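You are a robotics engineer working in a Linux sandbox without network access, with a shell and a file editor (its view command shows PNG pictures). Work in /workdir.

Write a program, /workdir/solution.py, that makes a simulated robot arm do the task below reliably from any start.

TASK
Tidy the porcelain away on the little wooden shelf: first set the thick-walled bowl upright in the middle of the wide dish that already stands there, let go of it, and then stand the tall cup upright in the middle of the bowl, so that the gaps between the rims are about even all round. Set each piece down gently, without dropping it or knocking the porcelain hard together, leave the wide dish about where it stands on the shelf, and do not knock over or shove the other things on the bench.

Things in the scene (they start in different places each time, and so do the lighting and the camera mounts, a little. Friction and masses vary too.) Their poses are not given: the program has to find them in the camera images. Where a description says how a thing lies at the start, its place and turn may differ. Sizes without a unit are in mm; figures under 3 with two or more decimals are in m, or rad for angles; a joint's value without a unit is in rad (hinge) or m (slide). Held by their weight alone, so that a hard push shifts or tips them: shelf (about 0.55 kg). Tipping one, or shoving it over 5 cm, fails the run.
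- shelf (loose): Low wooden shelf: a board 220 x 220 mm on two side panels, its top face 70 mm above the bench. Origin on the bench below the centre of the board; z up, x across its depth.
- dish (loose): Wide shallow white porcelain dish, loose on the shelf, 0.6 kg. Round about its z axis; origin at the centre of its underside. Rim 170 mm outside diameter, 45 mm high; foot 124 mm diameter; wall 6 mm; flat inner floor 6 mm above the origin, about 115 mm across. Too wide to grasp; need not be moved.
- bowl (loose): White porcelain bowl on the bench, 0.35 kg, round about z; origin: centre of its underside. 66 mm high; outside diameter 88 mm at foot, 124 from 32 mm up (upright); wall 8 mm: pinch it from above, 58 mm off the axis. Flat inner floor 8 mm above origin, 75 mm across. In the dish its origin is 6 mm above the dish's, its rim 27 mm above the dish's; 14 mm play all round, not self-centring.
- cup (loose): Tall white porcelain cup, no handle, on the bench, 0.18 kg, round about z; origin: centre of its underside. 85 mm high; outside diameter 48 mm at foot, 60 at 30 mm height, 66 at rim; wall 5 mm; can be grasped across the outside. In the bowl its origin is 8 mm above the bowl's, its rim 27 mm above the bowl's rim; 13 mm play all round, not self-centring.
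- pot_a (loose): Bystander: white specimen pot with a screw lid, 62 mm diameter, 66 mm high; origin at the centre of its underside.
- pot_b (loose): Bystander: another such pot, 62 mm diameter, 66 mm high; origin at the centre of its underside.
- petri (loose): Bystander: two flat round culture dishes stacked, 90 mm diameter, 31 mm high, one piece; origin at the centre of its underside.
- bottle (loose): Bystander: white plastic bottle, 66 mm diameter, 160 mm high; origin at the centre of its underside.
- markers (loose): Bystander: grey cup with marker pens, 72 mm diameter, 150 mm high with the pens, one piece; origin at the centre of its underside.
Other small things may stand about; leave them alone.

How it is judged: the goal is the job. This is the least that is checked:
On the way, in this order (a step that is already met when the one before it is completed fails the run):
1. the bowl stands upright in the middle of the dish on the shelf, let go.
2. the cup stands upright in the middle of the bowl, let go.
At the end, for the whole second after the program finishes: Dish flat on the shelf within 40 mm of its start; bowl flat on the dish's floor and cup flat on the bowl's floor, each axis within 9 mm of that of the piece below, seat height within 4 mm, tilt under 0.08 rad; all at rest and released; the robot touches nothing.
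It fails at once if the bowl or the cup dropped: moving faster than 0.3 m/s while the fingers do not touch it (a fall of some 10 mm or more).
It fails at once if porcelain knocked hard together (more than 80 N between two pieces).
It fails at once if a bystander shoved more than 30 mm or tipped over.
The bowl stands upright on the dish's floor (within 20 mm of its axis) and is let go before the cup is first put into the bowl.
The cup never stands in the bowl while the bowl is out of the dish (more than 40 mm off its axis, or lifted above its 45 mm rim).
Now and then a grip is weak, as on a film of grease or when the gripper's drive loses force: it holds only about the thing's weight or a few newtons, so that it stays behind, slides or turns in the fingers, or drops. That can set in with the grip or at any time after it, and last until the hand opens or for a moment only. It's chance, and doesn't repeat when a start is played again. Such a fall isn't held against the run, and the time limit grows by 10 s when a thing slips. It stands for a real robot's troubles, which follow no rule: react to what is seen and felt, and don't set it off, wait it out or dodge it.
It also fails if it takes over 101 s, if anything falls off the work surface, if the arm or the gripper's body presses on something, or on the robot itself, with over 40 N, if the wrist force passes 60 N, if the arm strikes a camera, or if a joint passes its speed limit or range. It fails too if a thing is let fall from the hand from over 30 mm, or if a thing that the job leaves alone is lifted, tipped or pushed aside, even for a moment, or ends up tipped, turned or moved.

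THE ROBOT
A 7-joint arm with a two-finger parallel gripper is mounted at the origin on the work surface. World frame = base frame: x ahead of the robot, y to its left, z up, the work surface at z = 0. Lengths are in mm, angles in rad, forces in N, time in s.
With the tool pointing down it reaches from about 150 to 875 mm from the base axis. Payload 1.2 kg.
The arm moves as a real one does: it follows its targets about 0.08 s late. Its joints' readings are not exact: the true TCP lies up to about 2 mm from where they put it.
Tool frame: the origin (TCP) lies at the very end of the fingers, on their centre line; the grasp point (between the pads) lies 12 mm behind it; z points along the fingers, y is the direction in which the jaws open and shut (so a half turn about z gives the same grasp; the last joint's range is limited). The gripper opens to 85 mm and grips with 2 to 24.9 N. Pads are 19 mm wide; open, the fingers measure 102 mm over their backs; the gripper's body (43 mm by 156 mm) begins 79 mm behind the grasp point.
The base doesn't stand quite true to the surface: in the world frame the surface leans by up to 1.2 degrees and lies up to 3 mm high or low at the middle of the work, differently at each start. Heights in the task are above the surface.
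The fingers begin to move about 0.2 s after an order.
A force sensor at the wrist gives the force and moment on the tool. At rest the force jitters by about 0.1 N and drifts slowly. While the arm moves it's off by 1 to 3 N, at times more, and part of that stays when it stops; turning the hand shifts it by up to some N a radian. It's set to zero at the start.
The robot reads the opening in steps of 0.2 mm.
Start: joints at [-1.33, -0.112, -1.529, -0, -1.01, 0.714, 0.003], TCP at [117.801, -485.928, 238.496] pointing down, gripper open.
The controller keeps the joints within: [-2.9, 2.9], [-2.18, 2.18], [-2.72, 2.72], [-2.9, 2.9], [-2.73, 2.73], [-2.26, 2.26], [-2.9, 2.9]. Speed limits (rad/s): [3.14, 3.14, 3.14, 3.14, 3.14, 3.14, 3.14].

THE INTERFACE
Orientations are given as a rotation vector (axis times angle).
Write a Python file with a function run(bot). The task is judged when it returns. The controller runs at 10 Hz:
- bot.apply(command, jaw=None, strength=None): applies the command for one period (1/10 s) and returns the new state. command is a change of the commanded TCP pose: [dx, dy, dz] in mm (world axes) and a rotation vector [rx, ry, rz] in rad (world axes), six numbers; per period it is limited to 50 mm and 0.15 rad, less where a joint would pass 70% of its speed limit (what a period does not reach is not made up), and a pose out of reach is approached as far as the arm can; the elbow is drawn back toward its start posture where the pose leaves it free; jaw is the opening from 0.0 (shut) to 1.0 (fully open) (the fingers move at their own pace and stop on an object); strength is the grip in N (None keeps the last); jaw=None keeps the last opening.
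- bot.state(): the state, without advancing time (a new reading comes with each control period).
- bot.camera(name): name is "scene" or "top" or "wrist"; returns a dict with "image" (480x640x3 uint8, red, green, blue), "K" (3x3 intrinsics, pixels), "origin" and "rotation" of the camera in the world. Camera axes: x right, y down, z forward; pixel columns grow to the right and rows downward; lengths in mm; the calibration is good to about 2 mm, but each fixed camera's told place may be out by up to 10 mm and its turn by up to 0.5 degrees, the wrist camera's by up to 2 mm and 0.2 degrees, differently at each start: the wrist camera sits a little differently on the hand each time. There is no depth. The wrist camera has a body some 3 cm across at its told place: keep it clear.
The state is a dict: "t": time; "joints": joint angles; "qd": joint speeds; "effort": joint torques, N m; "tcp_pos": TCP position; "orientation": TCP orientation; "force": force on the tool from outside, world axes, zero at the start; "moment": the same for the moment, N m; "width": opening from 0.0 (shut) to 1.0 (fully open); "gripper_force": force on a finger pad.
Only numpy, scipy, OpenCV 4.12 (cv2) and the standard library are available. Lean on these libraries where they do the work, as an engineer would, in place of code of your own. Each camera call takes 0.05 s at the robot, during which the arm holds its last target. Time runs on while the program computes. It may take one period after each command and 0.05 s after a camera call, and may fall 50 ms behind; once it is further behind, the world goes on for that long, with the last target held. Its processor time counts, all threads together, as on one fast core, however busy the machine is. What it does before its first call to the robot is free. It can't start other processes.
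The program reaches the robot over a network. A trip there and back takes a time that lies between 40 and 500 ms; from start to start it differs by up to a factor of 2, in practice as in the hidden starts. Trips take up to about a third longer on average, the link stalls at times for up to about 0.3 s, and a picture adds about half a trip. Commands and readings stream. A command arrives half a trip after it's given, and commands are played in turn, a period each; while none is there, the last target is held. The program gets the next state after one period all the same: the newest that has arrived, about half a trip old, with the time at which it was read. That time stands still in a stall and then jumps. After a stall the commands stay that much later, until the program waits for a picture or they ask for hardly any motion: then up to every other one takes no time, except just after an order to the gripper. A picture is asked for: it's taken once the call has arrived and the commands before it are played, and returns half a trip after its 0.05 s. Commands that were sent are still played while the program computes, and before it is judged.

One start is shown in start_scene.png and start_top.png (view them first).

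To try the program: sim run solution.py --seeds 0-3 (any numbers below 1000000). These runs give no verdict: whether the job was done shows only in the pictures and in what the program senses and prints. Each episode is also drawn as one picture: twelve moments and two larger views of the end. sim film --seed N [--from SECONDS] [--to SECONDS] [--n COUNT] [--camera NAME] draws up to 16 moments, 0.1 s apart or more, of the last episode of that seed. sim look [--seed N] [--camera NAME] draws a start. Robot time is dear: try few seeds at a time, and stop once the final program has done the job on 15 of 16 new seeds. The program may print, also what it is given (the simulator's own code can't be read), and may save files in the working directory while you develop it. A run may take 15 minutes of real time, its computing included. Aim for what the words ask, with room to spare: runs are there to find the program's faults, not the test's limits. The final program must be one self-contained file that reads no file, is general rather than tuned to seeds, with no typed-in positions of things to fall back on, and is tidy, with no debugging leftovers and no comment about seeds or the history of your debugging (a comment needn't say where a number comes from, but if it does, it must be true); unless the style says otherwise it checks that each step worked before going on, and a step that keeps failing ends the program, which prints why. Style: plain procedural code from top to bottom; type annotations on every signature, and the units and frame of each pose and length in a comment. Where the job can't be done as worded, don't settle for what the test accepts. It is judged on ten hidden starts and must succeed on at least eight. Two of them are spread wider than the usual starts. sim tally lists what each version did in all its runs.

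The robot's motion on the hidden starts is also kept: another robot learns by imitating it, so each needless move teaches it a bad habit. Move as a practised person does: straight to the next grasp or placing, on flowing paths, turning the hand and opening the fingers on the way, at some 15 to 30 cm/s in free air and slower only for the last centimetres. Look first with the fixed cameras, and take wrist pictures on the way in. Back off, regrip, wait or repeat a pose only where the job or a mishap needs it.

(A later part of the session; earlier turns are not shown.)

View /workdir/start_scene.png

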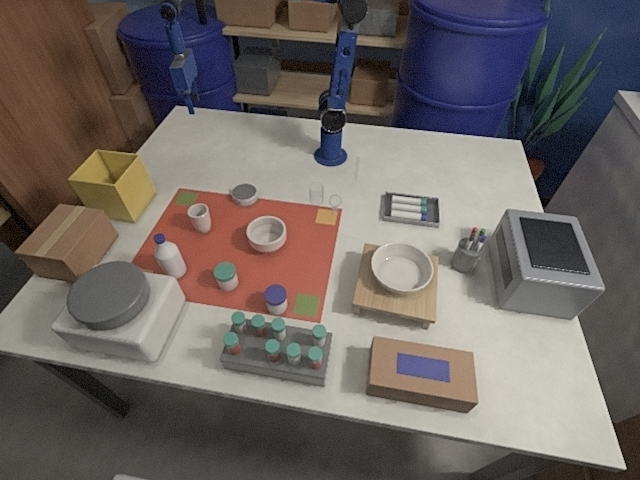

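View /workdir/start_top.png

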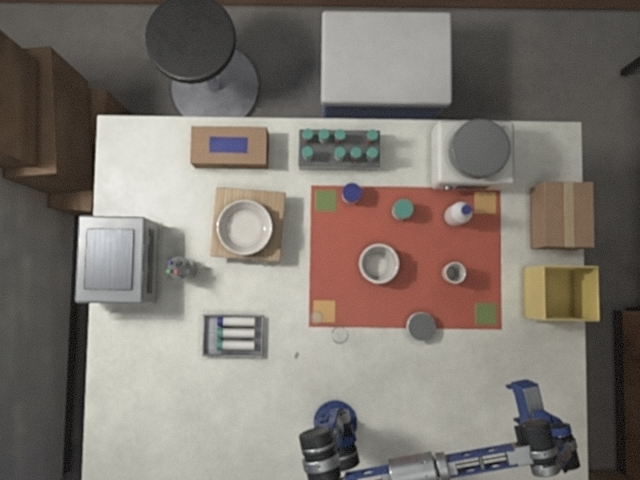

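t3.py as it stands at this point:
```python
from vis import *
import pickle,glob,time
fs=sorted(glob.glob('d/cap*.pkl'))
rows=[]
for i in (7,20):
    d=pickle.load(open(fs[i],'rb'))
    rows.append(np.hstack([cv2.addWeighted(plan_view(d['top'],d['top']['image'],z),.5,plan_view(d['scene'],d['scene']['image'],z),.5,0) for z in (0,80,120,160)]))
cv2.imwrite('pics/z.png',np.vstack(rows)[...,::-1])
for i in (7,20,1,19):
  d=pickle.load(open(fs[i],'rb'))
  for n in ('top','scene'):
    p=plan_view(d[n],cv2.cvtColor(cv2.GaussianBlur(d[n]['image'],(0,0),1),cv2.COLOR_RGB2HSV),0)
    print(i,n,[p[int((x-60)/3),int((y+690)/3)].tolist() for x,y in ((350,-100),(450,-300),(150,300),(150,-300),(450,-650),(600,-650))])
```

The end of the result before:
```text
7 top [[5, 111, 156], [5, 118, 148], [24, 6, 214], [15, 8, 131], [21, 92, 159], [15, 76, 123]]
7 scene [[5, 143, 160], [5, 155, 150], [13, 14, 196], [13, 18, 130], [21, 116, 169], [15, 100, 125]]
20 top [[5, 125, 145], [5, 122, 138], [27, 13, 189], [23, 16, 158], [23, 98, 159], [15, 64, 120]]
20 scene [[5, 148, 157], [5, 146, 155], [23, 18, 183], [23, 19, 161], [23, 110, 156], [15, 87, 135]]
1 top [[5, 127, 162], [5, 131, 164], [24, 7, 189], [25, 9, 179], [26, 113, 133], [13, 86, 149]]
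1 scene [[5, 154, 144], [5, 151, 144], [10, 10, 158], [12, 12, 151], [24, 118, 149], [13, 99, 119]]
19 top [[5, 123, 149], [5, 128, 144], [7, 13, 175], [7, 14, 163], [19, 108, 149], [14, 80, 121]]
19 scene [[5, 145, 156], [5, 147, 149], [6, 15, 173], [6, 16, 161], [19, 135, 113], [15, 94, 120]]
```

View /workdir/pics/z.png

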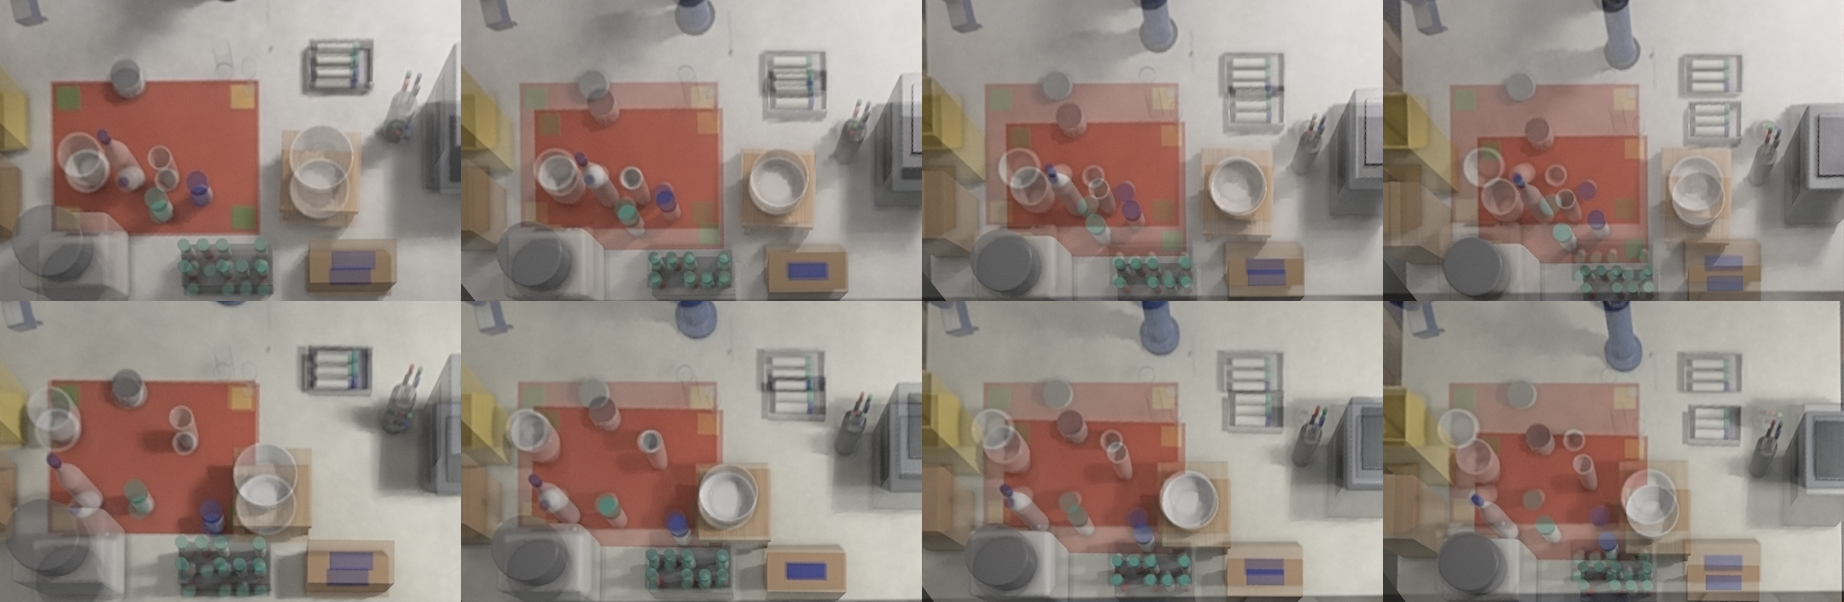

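```bash
cd /workdir; cat > solution.py <<'E'
"""Nest the bowl in the dish on the shelf, then the cup in the bowl.

Lengths are in mm, angles in rad, forces in N and times in s. Points and directions are in
the world frame unless a comment says otherwise. A heading is the angle about world z from
world x to the side of the hand that carries the wrist camera.
"""
from dataclasses import dataclass
from typing import Any, Callable, NamedTuple

import cv2
import numpy as np
from scipy.optimize import least_squares
from scipy.spatial.transform import Rotation

Array = np.ndarray
View = dict[str, Any]    # a picture with its calibration, from bot.camera
State = dict[str, Any]   # a reading, from bot.state or bot.apply


class Piece(NamedTuple):
    name: str
    radius: float   # mm, outside of the rim
    wall: float     # mm
    height: float   # mm, underside to rim
    floor: float    # mm, underside to inner floor
    reach: float    # mm, from its axis to the TCP when it is held
    depth: float    # mm, from its rim down to the TCP when it is held
    opening: float  # mm, between the pads before and after it is held


class Rim(NamedTuple):
    centre: Array   # mm, centre of the rim's top face
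    axis: Array     # unit vector out of the opening


@dataclass
class Arm:
    bot: Any
    position: Array     # mm, commanded TCP
    rotation: Rotation  # commanded tool orientation


DISH = Piece("dish", 85.0, 6.0, 45.0, 6.0, 0.0, 0.0, 0.0)
BOWL = Piece("bowl", 62.0, 8.0, 66.0, 8.0, 58.0, 25.0, 26.0)
CUP = Piece("cup", 33.0, 5.0, 85.0, 0.0, 0.0, 22.0, 85.0)
SHELF_HEIGHT = 70.0    # mm above the bench
TALLEST = 160.0        # mm above the bench, the bottle

UP = np.array([0.0, 0.0, 1.0])
PERIOD = 0.1           # s
FULL_OPENING = 85.0    # mm
GRIP = 24.9            # N
FREE_SPEED = 270.0     # mm/s
NEAR_SPEED = 120.0     # mm/s
TOUCH_SPEED = 10.0     # mm/s
ACCELERATION = 500.0   # mm/s^2
TURN_SPEED = 0.9       # rad/s

# Plan views and maps: rows run along world x and columns along world y, over the arm's reach.
CELL = 3.0                                 # mm
GRID_X = np.arange(150.0, 880.0, CELL)     # mm
GRID_Y = np.arange(-720.0, 720.0, CELL)    # mm


# ---------------------------------------------------------------- fixed cameras

def project(view: View, points: Array) -> Array:
    """Pixels (column, row) of world points (mm)."""
    matrix = view["K"] @ Rotation.from_rotvec(view["rotation"]).as_matrix().T
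    rays = (points - view["origin"]) @ matrix.T
    return rays[..., :2] / rays[..., 2:]


def plan_view(view: View, image: Array, z: float) -> Array:
    """Resample an image of this view onto the grid, at world height z (mm)."""
    cells = np.float32([[0, 0], [200, 0], [200, 200], [0, 200]])
    points = np.c_[GRID_X[0] + CELL * cells[:, 1], GRID_Y[0] + CELL * cells[:, 0], np.full(4, z)]
    homography = cv2.getPerspectiveTransform(cells, np.float32(project(view, points)))
    return cv2.warpPerspective(image, homography, (len(GRID_Y), len(GRID_X)),
                               flags=cv2.INTER_LINEAR | cv2.WARP_INVERSE_MAP)


def read_map(grid: Array, points: Array) -> Array:
    """Values of a map under world points (mm)."""
    cells = np.rint((points[..., :2] - [GRID_X[0], GRID_Y[0]]) / CELL).astype(int)
    cells = np.clip(cells, 0, np.array(grid.shape) - 1)
    return grid[cells[..., 0], cells[..., 1]]


def distance_map(point: Array) -> Array:
    """Level distance (mm) of each grid cell from a world point (mm)."""
    return np.hypot(GRID_X[:, None] - point[0], GRID_Y - point[1])


def whiteness(image: Array) -> Array:
    """Log of the darkest colour channel: porcelain is high, wood and coloured things are low."""
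    red, green, blue = cv2.split(image)
    return np.log(cv2.min(cv2.min(red, green), blue).astype(np.float32) + 20)


def shifted(grid: Array, offset: Array) -> Array:
    """The map as read at an offset (mm, world x and y) from each cell."""
    matrix = np.float32([[1, 0, offset[1] / CELL], [0, 1, offset[0] / CELL]])
    return cv2.warpAffine(grid, matrix, grid.shape[::-1], borderMode=cv2.BORDER_REPLICATE,
                          flags=cv2.INTER_NEAREST | cv2.WARP_INVERSE_MAP)


def ring_map(view: View, piece: Piece, z: float) -> Array:
    """Score, up to 1, for a white ring like the piece's rim around each cell, at height z (mm)."""
    white = plan_view(view, whiteness(view["image"]), z)
    middle, gap = piece.radius - piece.wall / 2, piece.wall / 2 + 5   # mm
    total = np.zeros_like(white)
    directions = spokes(UP, 24)
    for spoke in directions:
        top = shifted(white, spoke * middle)
        outer = np.clip((top - shifted(white, spoke * (middle + gap))) / 0.08, -1, 1)
        inner = np.clip((top - shifted(white, spoke * (middle - gap))) / 0.08, -1, 1)
        total += outer + np.minimum(outer, inner)
    return total / (2 * len(directions))


def peak(grid: Array, z: float) -> tuple[Array, float]:
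    """World point (mm), at height z, of a map's highest cell, and its value."""
    _, value, _, (column, row) = cv2.minMaxLoc(grid)
    return np.array([GRID_X[row], GRID_Y[column], z]), value


def clutter_mask(view: View) -> Array:
    """255 for the pixels that show neither the bare bench nor the coloured mat on it."""
    hsv = cv2.cvtColor(cv2.GaussianBlur(view["image"], (0, 0), 1.0), cv2.COLOR_RGB2HSV)
    hue, saturation, value = cv2.split(hsv)
    surface = plan_view(view, hsv, 0.0)[::3, ::3].reshape(-1, 3)
    mat_hue = np.bincount(surface[surface[:, 1] > 80, 0], minlength=1).argmax()
    mat = (saturation > 70) & (np.abs((hue.astype(int) - mat_hue + 90) % 180 - 90) < 5)
    bench = (saturation < 35) & (value > 0.62 * np.median(surface[surface[:, 1] < 35, 2]))
    # Within the mat's outline, what has the bench's colour is a white thing.
    outlines, _ = cv2.findContours(mat.astype(np.uint8), cv2.RETR_EXTERNAL, cv2.CHAIN_APPROX_SIMPLE)
    on_mat = np.zeros_like(hue)
    if outlines:
        cv2.fillConvexPoly(on_mat, cv2.convexHull(max(outlines, key=cv2.contourArea)), 1)
    clutter = np.uint8(~mat & ~(bench & (on_mat == 0))) * 255
    return cv2.morphologyEx(clutter, cv2.MORPH_OPEN, np.ones((4, 4), np.uint8))


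def height_map(top: View, scene: View) -> Array:
    """Upper bound (mm) on the height of what stands in each cell: the two views' visual hull."""
    masks = [(view, clutter_mask(view)) for view in (top, scene)]
    heights = np.zeros((len(GRID_X), len(GRID_Y)), np.float32)
    for z in np.arange(40.0, TALLEST + 1, 20.0):
        from_top, from_side = (plan_view(view, mask, z) > 127 for view, mask in masks)
        heights[from_top & from_side] = z
    return heights


def survey(bot: Any) -> tuple[dict[str, Array], Array]:
    """Rough rim centres (mm) of the three pieces, and a height map of everything else."""
    top, scene = bot.camera("top"), bot.camera("scene")
    centres, mismatches = {}, []
    for piece, stands_at in ((DISH, SHELF_HEIGHT), (BOWL, 0.0), (CUP, 0.0)):
        z = stands_at + piece.height
        from_top, from_side = ring_map(top, piece, z), ring_map(scene, piece, z)
        centre, score = peak(from_top + 0.5 * cv2.dilate(from_side, np.ones((25, 25))), z)
        print(piece.name, centre, score)
        if score < 0.4:
            raise RuntimeError(f"the fixed cameras do not show the {piece.name}")
        centres[piece.name] = centre
        mismatches.append(centre - peak(from_side * (distance_map(centre) < 50), z)[0])
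    scene["origin"] = scene["origin"] + np.median(mismatches, axis=0)
    heights = height_map(top, scene)
    # The hull overrates wide things, so the pieces' own heights replace it.
    heights[distance_map(centres["dish"]) < 180] *= 0.0
    for piece in (DISH, BOWL, CUP):
        heights[distance_map(centres[piece.name]) < piece.radius + 12] = 0.0
    return centres, heights


# ---------------------------------------------------------------- wrist camera

def spokes(axis: Array, count: int) -> Array:
    """Evenly spread unit vectors square to an axis."""
    angles = np.arange(count) * 2 * np.pi / count
    first = np.cross([0.0, 1.0, 0.0], axis)
    first /= np.linalg.norm(first)
    return np.outer(np.cos(angles), first) + np.outer(np.sin(angles), np.cross(axis, first))


def wrist_picture(arm: Arm) -> View:
    """A wrist view with its whiteness, which is NaN where the blue and black hand is seen."""
    view = arm.bot.camera("wrist")
    image = cv2.GaussianBlur(view["image"], (0, 0), 0.9).astype(np.float32)
    red, blue = image[..., 0], image[..., 2]
    hand = np.uint8((blue > 1.35 * red + 4) | (np.maximum(red, blue) < 32))
    view["white"] = whiteness(image)
    view["white"][cv2.dilate(hand, np.ones((7, 7))) > 0] = np.nan
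    return view


def sample(view: View, points: Array) -> Array:
    """Whiteness seen at world points (mm); NaN where they are hidden."""
    pixels = np.float32(project(view, points)).reshape(len(points), -1, 2)
    values = cv2.remap(view["white"], pixels, None, cv2.INTER_LINEAR, borderValue=np.nan)
    return values.reshape(points.shape[:-1])


def fit_rim(view: View, piece: Piece, rim: Rim, free_tilt: bool) -> tuple[Rim, float]:
    """Fit a nearly right rim to its inner and outer edges; also the share of them that agrees."""
    count, support = 120, 0.0
    for window in (3.5, 2.5, 2.0):   # mm to either side of each edge
        directions = spokes(rim.axis, count)
        offsets = np.arange(-window, window + 0.01, 0.25)
        points, radii = [], []
        for radius, sign in ((piece.radius, -1), (piece.radius - piece.wall, 1)):
            profiles = sample(view, rim.centre + directions[:, None] * (radius + offsets)[:, None])
            slopes = sign * (profiles[:, 4:] - profiles[:, :-4])
            best = slopes.argmax(axis=1)
            found = (slopes.max(axis=1) > 0.025) & (best > 0) & (best < slopes.shape[1] - 1)
            points.append((rim.centre + directions * (radius + offsets[best + 2])[:, None])[found])
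            radii.append(np.full(found.sum(), radius))
        rays, radii = np.vstack(points) - view["origin"], np.concatenate(radii)
        if len(radii) < 20:
            return rim, 0.0

        def unpack(x: Array) -> Rim:
            axis = rim.axis + x[3:] @ directions[[0, count // 4]] / 100 if free_tilt else rim.axis
            return Rim(x[:3], axis / np.linalg.norm(axis))

        def misfit(x: Array) -> Array:
            centre, axis = unpack(x)
            hits = rays * ((centre - view["origin"]) @ axis / (rays @ axis))[:, None]
            return np.linalg.norm(view["origin"] + hits - centre, axis=1) - radii

        start = np.r_[rim.centre, 0.0, 0.0] if free_tilt else rim.centre
        result = least_squares(misfit, start, loss="cauchy", f_scale=0.5, ftol=1e-4, max_nfev=20)
        rim, support = unpack(result.x), np.sum(np.abs(result.fun) < 0.8) / (2 * count)
    return rim, support


def find_rim(view: View, piece: Piece, guess: Rim, spread: float, rise: float,
             free_tilt: bool = False) -> Rim | None:
    """The piece's rim within spread (mm) sideways and rise (mm) in height of a guess, if seen."""
    across, upward = np.arange(-spread, spread + 0.1, 2.0), np.arange(-rise, rise + 0.1, 5.0)
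    centres = guess.centre + np.stack(np.meshgrid(across, across, upward), axis=-1).reshape(-1, 3)
    radii = piece.radius + np.array([2.5, -piece.wall / 2, -piece.wall - 2.5])
    values = sample(view, centres[:, None, None] + spokes(guess.axis, 40)[:, None] * radii[:, None])
    steps = np.clip((values[..., 1:2] - values[..., ::2]) / 0.06, -1, 1)
    outer, inner = steps[..., 0], steps[..., 1]
    scores = np.nansum(outer + inner + np.minimum(outer, inner), axis=1)
    rim, support = fit_rim(view, piece, Rim(centres[scores.argmax()], guess.axis), free_tilt)
    print("  rim", piece.name, rim.centre.round(1), (rim.centre - guess.centre).round(1), rim.axis.round(3), round(support, 2))
    return rim if support > 0.15 else None


# ---------------------------------------------------------------- motion

def pointing_down(heading: float) -> Rotation:
    """Tool orientation with the fingers straight down; tool y points left of the heading."""
    return Rotation.from_euler("yz", [np.pi, heading])


def step(arm: Arm, position: Array, rotation: Rotation, opening: float | None = None) -> State:
    """Command a TCP pose (mm) and, if given, an opening (mm) for one period."""
    command = np.r_[position - arm.position, (rotation * arm.rotation.inv()).as_rotvec()]
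    arm.position, arm.rotation = position, rotation
    jaw = None if opening is None else opening / FULL_OPENING
    return arm.bot.apply(command, jaw=jaw, strength=GRIP)


def rounded(corners: list[Array], cut: float) -> Array:
    """Points (mm) along a polyline whose corners are rounded from up to cut (mm) away."""
    points = [corners[0]]
    u = np.linspace(0.0, 1.0, 20)[:, None]
    for i in range(1, len(corners) - 1):
        ends = []
        for j in (i - 1, i + 1):
            leg = corners[j] - corners[i]
            share = 1.0 if j in (0, len(corners) - 1) else 0.5
            ends.append(corners[i] + leg * min(share, cut / (np.linalg.norm(leg) + 1e-9)))
        points.extend((1 - u) ** 2 * ends[0] + 2 * u * (1 - u) * corners[i] + u ** 2 * ends[1])
    return np.array(points + [corners[-1]])


def glide(arm: Arm, corners: list[Array], rotation: Rotation, speed: float,
          opening: float | None = None) -> State:
    path = rounded([arm.position, *corners], 70.0)
    along = np.r_[0.0, np.cumsum(np.linalg.norm(np.diff(path, axis=0), axis=1))]
    start = arm.rotation
    turn = (rotation * start.inv()).as_rotvec()
    cruise = max(along[-1] / speed, np.linalg.norm(turn) / TURN_SPEED, PERIOD)
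    ramp = min(speed / ACCELERATION, np.sqrt(along[-1] / ACCELERATION) + PERIOD)
    cruise = max(cruise, ramp - PERIOD)
    speeds = np.convolve(np.ones(round(cruise / PERIOD) or 1), np.hanning(round(ramp / PERIOD) + 3)[1:-1])
    for share in np.cumsum(speeds) / speeds.sum():
        position = np.array([np.interp(share * along[-1], along, path[:, k]) for k in range(3)])
        state = step(arm, position, Rotation.from_rotvec(turn * share) * start, opening)
    return state


def choose_grasp(piece: Piece, centre: Array, heights: Array) -> tuple[float, Array]:
    """Heading, and the rim centre in the tool frame (mm), that keep the hand clearest."""
    z = centre[2] - piece.depth
    finger = piece.opening / 2 + 9   # mm along tool y, the back of an open finger
    # Samples of the fingers and of the body, along tool y, and their undersides' heights (mm).
    parts = ((np.array([-finger, finger]), z), (np.linspace(-78.0, 78.0, 9), z + 91))
    crowding = [cv2.GaussianBlur(np.clip(heights - np.float32(underside - 15), 0, 40), (0, 0), 20 / CELL)
                for _, underside in parts]
    azimuth = np.arctan2(centre[1], centre[0])
    options = []
    for heading in azimuth / 2 + np.arange(-1.6, 1.61, 0.1):
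        left = pointing_down(heading).apply([0.0, 1.0, 0.0])
        for side in (-1.0, 1.0):
            tcp = centre - side * piece.reach * left
            cost = sum(read_map(grid, tcp + np.outer(offsets, left)).max()
                       for grid, (offsets, _) in zip(crowding, parts))
            options.append((cost + 1.5 * (heading - azimuth) ** 2 + 0.3 * side, heading, side))
    _, heading, side = min(options)
    print("grasp", min(options))
    return heading, np.array([0.0, side * piece.reach, -piece.depth])


def at_height(point: Array, z: float) -> Array:
    return np.array([point[0], point[1], z])


def run(bot: Any) -> None:
    centres, heights = survey(bot)
    state = bot.state()
    arm = Arm(bot, state["tcp_pos"], Rotation.from_rotvec(state["orientation"]))
    shift = np.zeros(3)
    for piece, base in ((BOWL, DISH), (CUP, BOWL)):
        heading, held = choose_grasp(piece, centres[piece.name], heights)
        rotation = pointing_down(heading)
        hover = centres[piece.name] + shift - rotation.apply(held) + 85 * UP
        z = max(arm.position[2], 200)
        glide(arm, [at_height(hover, 200), hover], rotation, FREE_SPEED, piece.opening)
        view = wrist_picture(arm)
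        state = bot.state()
        if piece is BOWL:
            arm.position, arm.rotation = state["tcp_pos"], Rotation.from_rotvec(state["orientation"])
        rim = find_rim(view, piece, Rim(centres[piece.name] + shift, UP), 34, 0)
        shift = rim.centre - centres[piece.name]
        grasp = rim.centre - rotation.apply(held)
        glide(arm, [grasp + 45 * UP, grasp], rotation, NEAR_SPEED)
        for _ in range(10):
            step(arm, arm.position, rotation, 0.0)
        wrist_picture(arm)
        seat = centres["dish"] + shift if piece is BOWL else placed.centre
        hang = piece.height - piece.depth
        hover = at_height(seat - rotation.apply(held), seat[2] + hang + 25)
        z = 185 + hang
        glide(arm, [at_height(grasp, z), at_height(hover, z), hover], rotation, FREE_SPEED)
        view = wrist_picture(arm)
        state = bot.state()
        tool = Rotation.from_rotvec(state["orientation"])
        own = find_rim(view, piece, Rim(state["tcp_pos"] + tool.apply(held), UP), 6, 5, True)
        under = find_rim(view, base, Rim(seat, UP), 12, 0)
        goal = under.centre + (base.floor - base.height + piece.height) * UP
        target = goal - (own.centre - state["tcp_pos"])
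        print("target", target)
        glide(arm, [target + 40 * UP, target + 6 * UP], rotation, NEAR_SPEED)
        for k in range(12):
            state = step(arm, arm.position - 0.8 * UP, rotation)
            if k > 5 and state["force"][2] > 8:
                break
        for _ in range(4):
            step(arm, arm.position, rotation)
        for _ in range(6):
            step(arm, arm.position, rotation, piece.opening)
        glide(arm, [arm.position + 80 * UP], rotation, NEAR_SPEED * 1.5)
        view = wrist_picture(arm)
        placed = find_rim(view, piece, Rim(goal, UP), 12, 0)
        find_rim(view, base, under, 8, 0)
E
cat > tail.py <<'E'

# ---- development logging
import pickle as _pk
_run=run
class _Bot:
    def __init__(s,b): s.b=b;s.log=[];s.pics=[]
    def state(s): return s.b.state()
    def apply(s,c,jaw=None,strength=None):
        st=s.b.apply(c,jaw=jaw,strength=strength);s.log.append((np.array(c),jaw,st));return st
    def camera(s,n):
        v=s.b.camera(n);st=s.b.state();s.pics.append((n,dict(v),st,len(s.log)));print('[%s %.1f]'%(n,st['t']));return v
def run(bot):
    np.set_printoptions(precision=2,suppress=True,linewidth=200)
    b=_Bot(bot)
    try: _run(b)
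    finally:
        i=int(abs(b.pics[0][1]['origin'][0])*1000);print('log',i)
        _pk.dump((b.log,b.pics),open('/workdir/d/run_%d.pkl'%i,'wb'))
E
cat > t3.py <<'E'
from solution import *
import pickle,glob,time
class B:
    def __init__(s,d): s.d=d
    def camera(s,n): return dict(s.d[n])
ims=[]
for f in sorted(glob.glob('d/cap*.pkl')):
    d=pickle.load(open(f,'rb'));t=time.process_time();c,h=survey(B(d));print(time.process_time()-t)
    im=plan_view(d['top'],d['top']['image'],60)[...,::-1]
    im=np.where(h[...,None]>0,cv2.addWeighted(cv2.applyColorMap(np.uint8(h*1.5),cv2.COLORMAP_JET),.7,im,.3,0),im).copy()
    for p in (BOWL,CUP):
        hd,held=choose_grasp(p,c[p.name],h);R=pointing_down(hd);t=c[p.name]-R.apply(held)
        q=t+R.apply([[0,-78,0],[0,78,0],[0,0,0],[-83,0,0]]);q=np.int32((q[:,1::-1]-[GRID_Y[0],GRID_X[0]])/3)
        cv2.line(im,q[0],q[1],(0,0,0),3);cv2.line(im,q[2],q[3],(0,0,0),1)
    ims.append(im)
cv2.imwrite('pics/z.png',np.vstack([np.hstack(ims[i:i+4]) for i in range(0,24,4)]))
E
python3 t3.py | paste - - - - - - | sed 's/np.float64//g;s/\(\.[0-9][0-9]\)[0-9]*/\1/g'
```

View /workdir/pics/z.png

```text
dish [537. 300. 115.] 1.29	bowl [ 441. -291.   66.] 1.39	cup [ 477. -177.   85.] 1.44	0.20	grasp ((-0.29), (-0.59), -1.0)	grasp ((-0.29), (-0.37), -1.0)
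dish [633. 312. 115.] 1.11	bowl [510. -87.  66.] 1.21	cup [ 417. -225.   85.] 1.40	0.21	grasp ((-0.29), (-0.18), -1.0)	grasp ((-0.29), (-0.44), -1.0)
dish [537. 309. 115.] 1.17	bowl [ 477. -315.   66.] 1.21	cup [492. -18.  85.] 1.39	0.20	grasp ((-0.21), (-0.69), -1.0)	grasp ((-0.29), (-0.01), -1.0)
dish [513. 189. 115.] 0.92	bowl [ 477. -345.   66.] 1.27	cup [ 576. -219.   85.] 1.41	0.17	grasp ((-0.29), (-0.61), -1.0)	grasp ((-0.28), (-0.38), -1.0)
dish [588. 285. 115.] 1.10	bowl [642. -30.  66.] 1.34	cup [ 465. -348.   85.] 1.41	0.17	grasp ((0.02), (0.27), -1.0)	grasp ((-0.11), (-0.82), -1.0)
dish [546. 339. 115.] 1.14	bowl [ 504. -297.   66.] 1.23	cup [ 555. -120.   85.] 1.42	0.17	grasp ((-0.18), (-0.66), -1.0)	grasp ((-0.26), (-0.20), -1.0)
dish [477. 219. 115.] 1.17	bowl [ 438. -123.   66.] 1.36	cup [ 408. -270.   85.] 1.27	0.18	grasp ((-0.29), (-0.23), -1.0)	grasp ((-0.29), (-0.59), -1.0)
dish [609. 255. 115.] 1.06	bowl [ 564. -411.   66.] 1.39	cup [ 591. -180.   85.] 1.44	0.20	grasp ((0.13), (-1.11), -1.0)	grasp ((1.85), (-0.44), -1.0)
dish [567. 291. 115.] 0.98	bowl [ 471. -420.   66.] 1.31	cup [ 417. -105.   85.] 1.33	0.20	grasp ((0.06), (-1.06), -1.0)	grasp ((-0.28), (-0.22), -1.0)
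dish [651. 249. 115.] 0.95	bowl [ 438. -381.   66.] 1.33	cup [ 507. -186.   85.] 1.39	0.20	grasp ((-0.17), (-0.85), -1.0)	grasp ((-0.29), (-0.37), -1.0)
dish [600.  84. 115.] 1.08	bowl [ 579. -156.   66.] 1.35	cup [ 591. -333.   85.] 1.40	0.20	grasp ((-0.27), (-0.23), -1.0)	grasp ((-0.12), (-0.55), -1.0)
dish [645. 204. 115.] 1.15	bowl [486. -69.  66.] 1.20	cup [ 546. -402.   85.] 1.29	0.20	grasp ((-0.29), (-0.17), -1.0)	grasp ((1.32), (-0.41), -1.0)
dish [501. 195. 115.] 1.07	bowl [600. -66.  66.] 1.24	cup [ 489. -333.   85.] 1.33	0.19	grasp ((-0.24), (0.04), -1.0)	grasp ((-0.12), (-0.59), -1.0)
dish [597. 291. 115.] 1.11	bowl [582. -24.  66.] 1.44	cup [ 501. -234.   85.] 1.36	0.20	grasp ((-0.29), (-0.02), -1.0)	grasp ((-0.29), (-0.41), -1.0)
dish [633. 315. 115.] 1.12	bowl [453. -78.  66.] 1.19	cup [ 504. -420.   85.] 1.32	0.20	grasp ((-0.29), (-0.18), -1.0)	grasp ((0.53), (-0.84), -1.0)
dish [540. 345. 115.] 1.18	bowl [ 468. -198.   66.] 1.17	cup [ 600. -279.   85.] 1.38	0.20	grasp ((-0.29), (-0.40), -1.0)	grasp ((1.75), (0.08), -1.0)
dish [612. 156. 115.] 1.19	bowl [474. -51.  66.] 1.23	cup [ 516. -420.   85.] 1.34	0.20	grasp ((-0.29), (-0.15), -1.0)	grasp ((1.10), (-1.44), -1.0)
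dish [576.  69. 115.] 1.08	bowl [ 435. -192.   66.] 1.25	cup [ 543. -321.   85.] 1.37	0.20	grasp ((-0.29), (-0.40), -1.0)	grasp ((-0.24), (-0.36), -1.0)
dish [606. 210. 115.] 0.96	bowl [ 558. -216.   66.] 1.23	cup [ 438. -411.   85.] 1.21	0.20	grasp ((-0.29), (-0.38), -1.0)	grasp ((2.82), (0.42), -1.0)
dish [585. 192. 115.] 1.05	bowl [555. -96.  66.] 1.20	cup [ 546. -411.   85.] 1.28	0.20	grasp ((-0.29), (-0.18), -1.0)	grasp ((2.06), (-1.62), -1.0)
dish [654. 108. 115.] 1.09	bowl [ 444. -498.   66.] 1.32	cup [ 480. -126.   85.] 1.41	0.20	grasp ((-0.15), (-0.92), -1.0)	grasp ((-0.29), (-0.22), -1.0)
dish [612. 198. 115.] 1.10	bowl [ 537. -273.   66.] 1.39	cup [672. -51.  85.] 1.48	0.20	grasp ((-0.20), (-0.23), -1.0)	grasp ((1.09), (0.76), -1.0)
dish [492. 216. 115.] 1.06	bowl [588. -96.  66.] 1.42	cup [ 612. -249.   85.] 1.47	0.20	grasp ((-0.23), (0.01), -1.0)	grasp ((1.15), (0.00), -1.0)
dish [480. 201. 115.] 1.08	bowl [579. -69.  66.] 1.31	cup [ 447. -228.   85.] 1.41	0.21	grasp ((-0.25), (0.04), -1.0)	grasp ((-0.14), (-0.33), -1.0)
```

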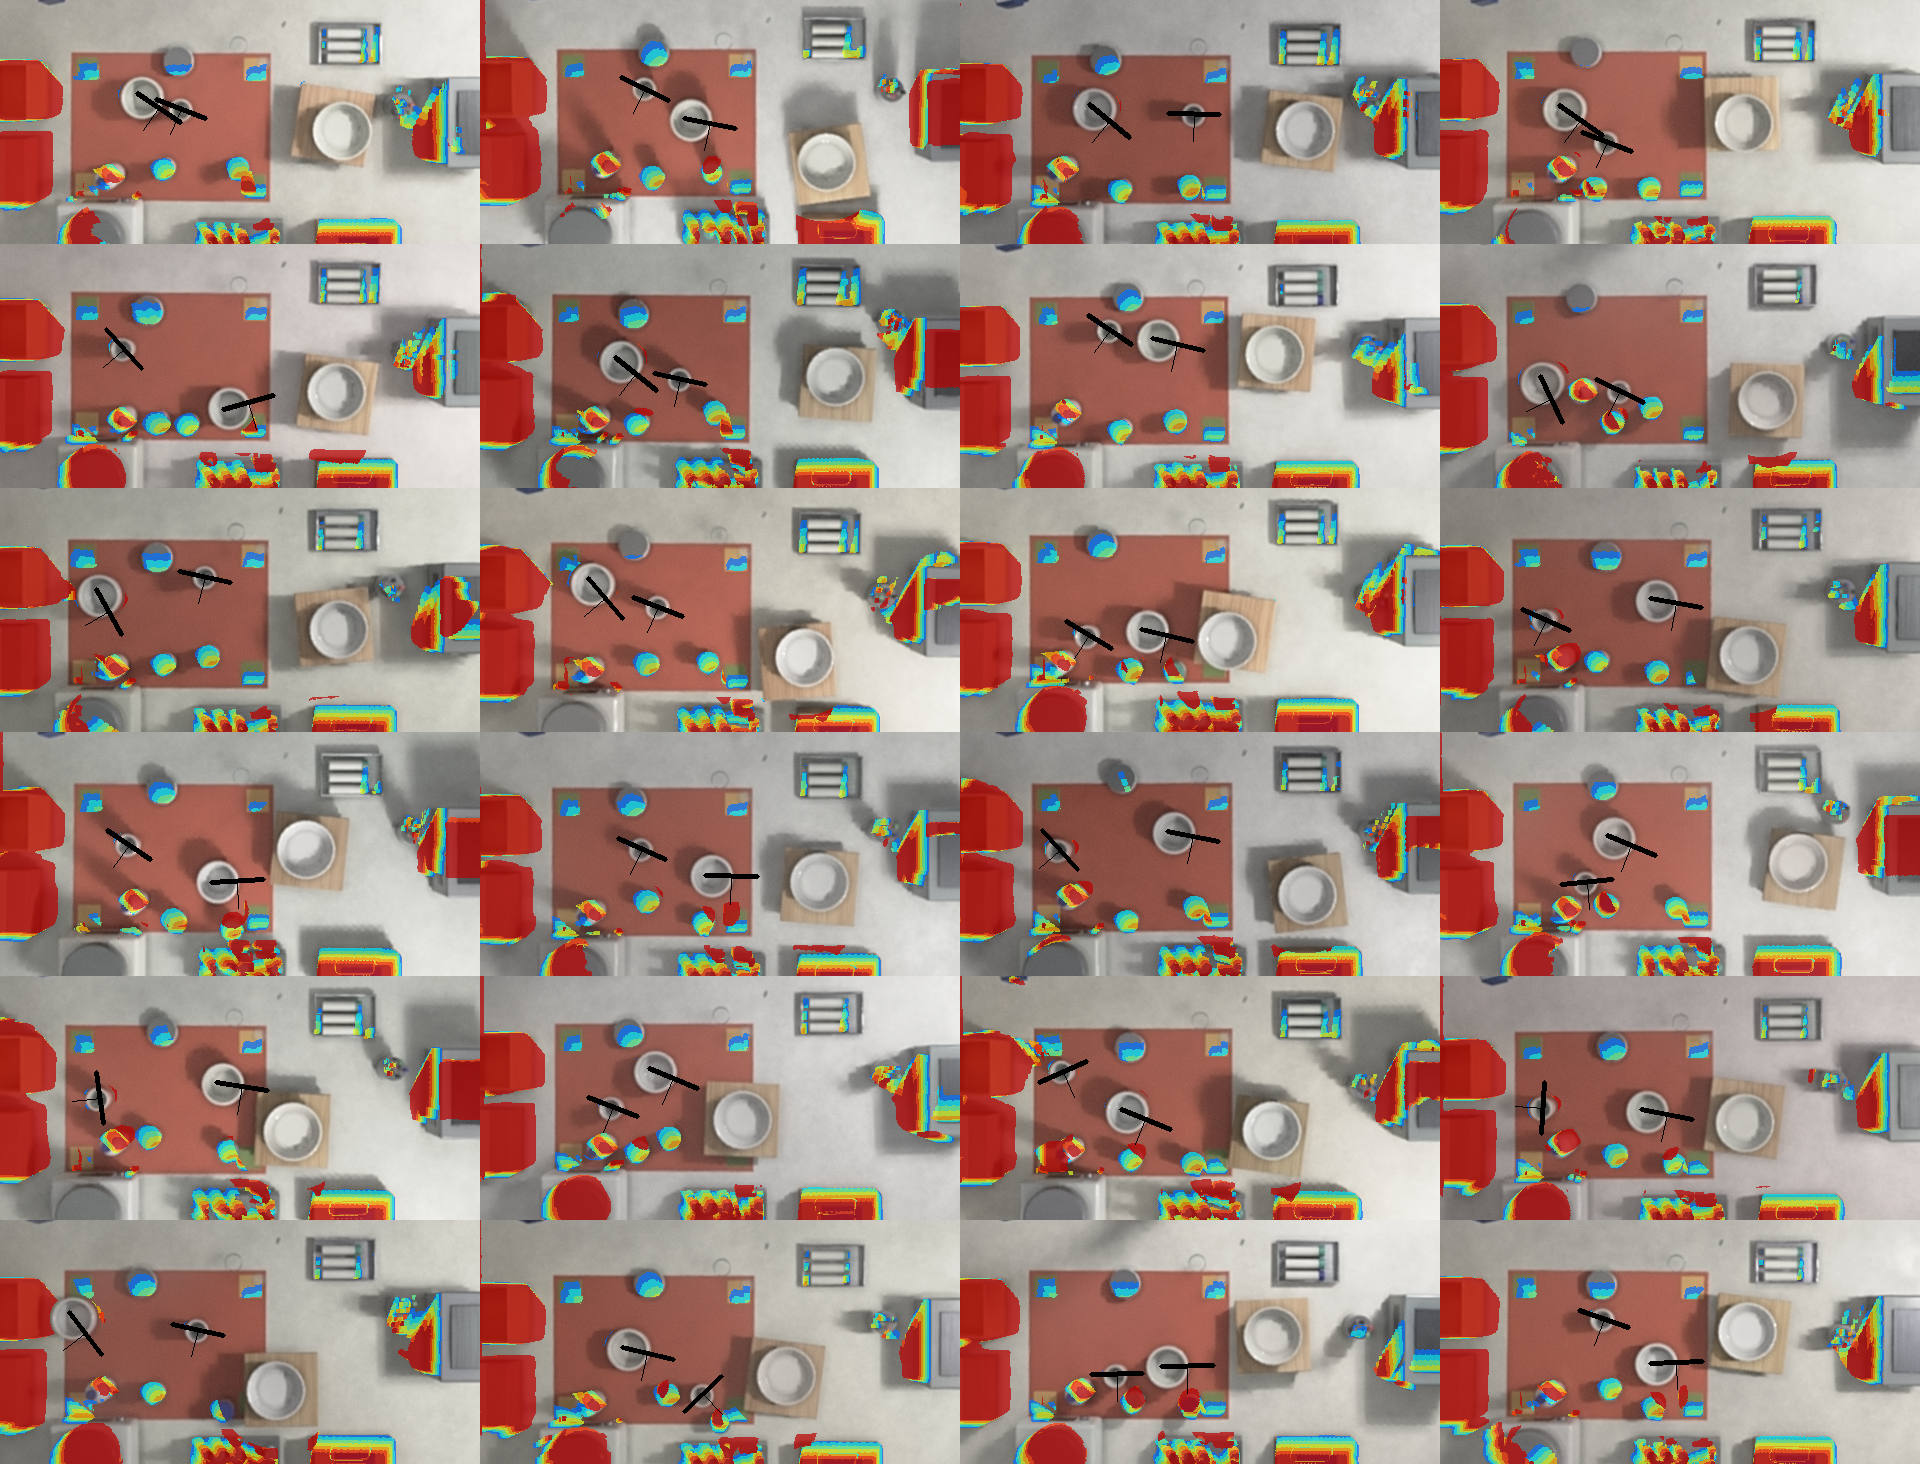

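```bash
cd /workdir; sed -i 's/CUP = Piece("cup", 33.0, 5.0, 85.0, 0.0, 0.0/CUP = Piece("cup", 33.0, 5.0, 85.0, 5.0, 0.0/' solution.py; cat solution.py tail.py > dev.py; sim run dev.py --seeds 1-2
cat > lg.py <<'E'
import pickle,sys,numpy as np
np.set_printoptions(precision=2,suppress=True,linewidth=220)
log,pics=pickle.load(open(f'd/run_{sys.argv[1]}.pkl','rb'))
a,b=float(sys.argv[2]),float(sys.argv[3])
z=np.array([117.8,-485.93,238.5])
for c,j,s in log:
    z=z+c[:3]
    if a<=s['t']<=b: print('%.2f'%s['t'],'cmd',z.round(1),None if j is None else round(j*85),'tcp',s['tcp_pos'].round(1),'F',s['force'],'M',s['moment'],'w %.1f g %.1f'%(s['width']*85,s['gripper_force']))
E
cat > pv.py <<'E'
import pickle,sys,numpy as np,cv2
ims=[]
for a in sys.argv[1:]:
  log,pics=pickle.load(open(f'd/run_{a}.pkl','rb'))
  for n,v,s,k in pics[2:]:
    im=v['image'][...,::-1].copy();cv2.putText(im,'%s %.1f'%(a,s['t']),(5,25),0,.8,(0,255,255),2);ims.append(cv2.resize(im,(480,360),interpolation=cv2.INTER_AREA))
while len(ims)%4: ims.append(ims[0]*0)
cv2.imwrite('pics/z.png',np.vstack([np.hstack(ims[i:i+4]) for i in range(0,len(ims),4)]))
E
python3 pv.py 409001 386739
```

View /workdir/pics/z.png

```text
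seed 1: ran (27.65 s, 0.11 s of it while the program computed)
  peaks (forces smoothed over 0.04 s; joint_speed as a share of its limit): {'wrist_N': 6.72, 'joint_speed': 0.42}
  printed:
    [top 0.2]
    [scene 0.5]
    dish [633. 312. 115.] 1.1167844533920288
    bowl [510. -87.  66.] 1.2100253105163574
    cup [ 417. -225.   85.] 1.4044381380081177
    grasp (np.float64(-0.2996387366361255), np.float64(-0.18448090715978938), -1.0)
    [wrist 3.8]
      rim bowl [ 519.1 -104.6   66.8] [  9.1 -17.6   0.8] [0. 0. 1.] 0.87
    [wrist 6.1]
    [wrist 9.1]
      rim bowl [647.2 297.6 208.8] [4.9 2.4 0.4] [ 0.03 -0.02  1.  ] 0.55
      rim dish [638.4 295.  113.5] [-3.7  0.6 -2.3] [0. 0. 1.] 0.23
    target [644.38 349.66 115.21]
    [wrist 13.1]
      rim bowl [639.3 294.7 139.8] [ 0.9 -0.3 -0.7] [0. 0. 1.] 0.7
      rim dish [637.6 295.8 109.4] [-0.7  0.8 -4.1] [0. 0. 1.] 0.51
    grasp (np.float64(-0.29557733588993546), np.float64(-0.4473995008212054), -1.0)
    [wrist 16.3]
      rim cup [ 424.4 -241.9   85.7] [-1.6  0.6 -0.1] [0. 0. 1.] 0.95
    [wrist 18.5]
    [wrist 22.1]
      rim cup [637.9 297.5 252.4] [-1.2  1.9 -0. ] [0.02 0.01 1.  ] 0.72
      rim bowl [639.  294.3 138.4] [-0.3 -0.4 -1.4] [0. 0. 1.] 0.55
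    target [640.28 292.43 143.43]
    [wrist 26.3]
      rim cup [641.6 294.3 164.2] [ 2.6  0.  -1.2] [0. 0. 1.] 0.98
      rim bowl [638.8 294.2 139.5] [-0.2 -0.1  1.1] [0. 0. 1.] 0.82
    log 409001
seed 2: ran (25.22 s, 0.12 s of it while the program computed)
  peaks (forces smoothed over 0.04 s; joint_speed as a share of its limit): {'wrist_N': 29.94, 'joint_speed': 0.32}
  printed:
    [top 0.2]
    [scene 0.5]
    dish [537. 309. 115.] 1.1751291751861572
    bowl [ 477. -315.   66.] 1.2158715724945068
    cup [492. -18.  85.] 1.3924312591552734
    grasp (np.float64(-0.2111045187018804), np.float64(-0.6918179095385797), -1.0)
    [wrist 3.2]
      rim bowl [ 465.9 -320.7   59. ] [-11.1  -5.7  -7. ] [0. 0. 1.] 0.75
    [wrist 5.4]
    [wrist 9.3]
      rim bowl [528.9 302.  200.2] [ 2.7 -1.1  0.3] [0.01 0.   1.  ] 0.5
      rim dish [520.6 306.9 103.2] [-5.3  3.7 -4.8] [0. 0. 1.] 0.22
    target [555.03 352.65 105.04]
    [wrist 12.8]
      rim bowl [516.2 313.7 132.9] [-4.3  6.7  2.7] [0. 0. 1.] 0.32
      rim dish [520.8 300.7 106.7] [ 0.2 -6.3  3.4] [0. 0. 1.] 0.33
    grasp (np.float64(-0.299498514056097), np.float64(-0.018284527956769357), -1.0)
    [wrist 15.2]
      rim cup [479.7 -22.2  80.1] [-1.2  1.5  2.1] [0. 0. 1.] 0.95
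    [wrist 17.4]
    [wrist 20.1]
      rim cup [518.8 313.8 250.7] [2.5 1.3 6.3] [-0.05 -0.01  1.  ] 0.63
      rim bowl [521.2 311.2 131. ] [ 4.9 -2.5 -1.9] [0. 0. 1.] 0.33
    target [518.72 309.9  129.75]
    [wrist 23.8]
      rim cup [521.4 312.  168.6] [ 0.2  0.9 10.6] [0. 0. 1.] 0.88
      rim bowl [515.3 312.9 129.9] [-5.9  1.7 -1.1] [0. 0. 1.] 0.3
    log 386739
seed 1 drawn, picture: /workdir/pics/film_28_1.png
seed 2 drawn, picture: /workdir/pics/film_28_2.png
2 run
```

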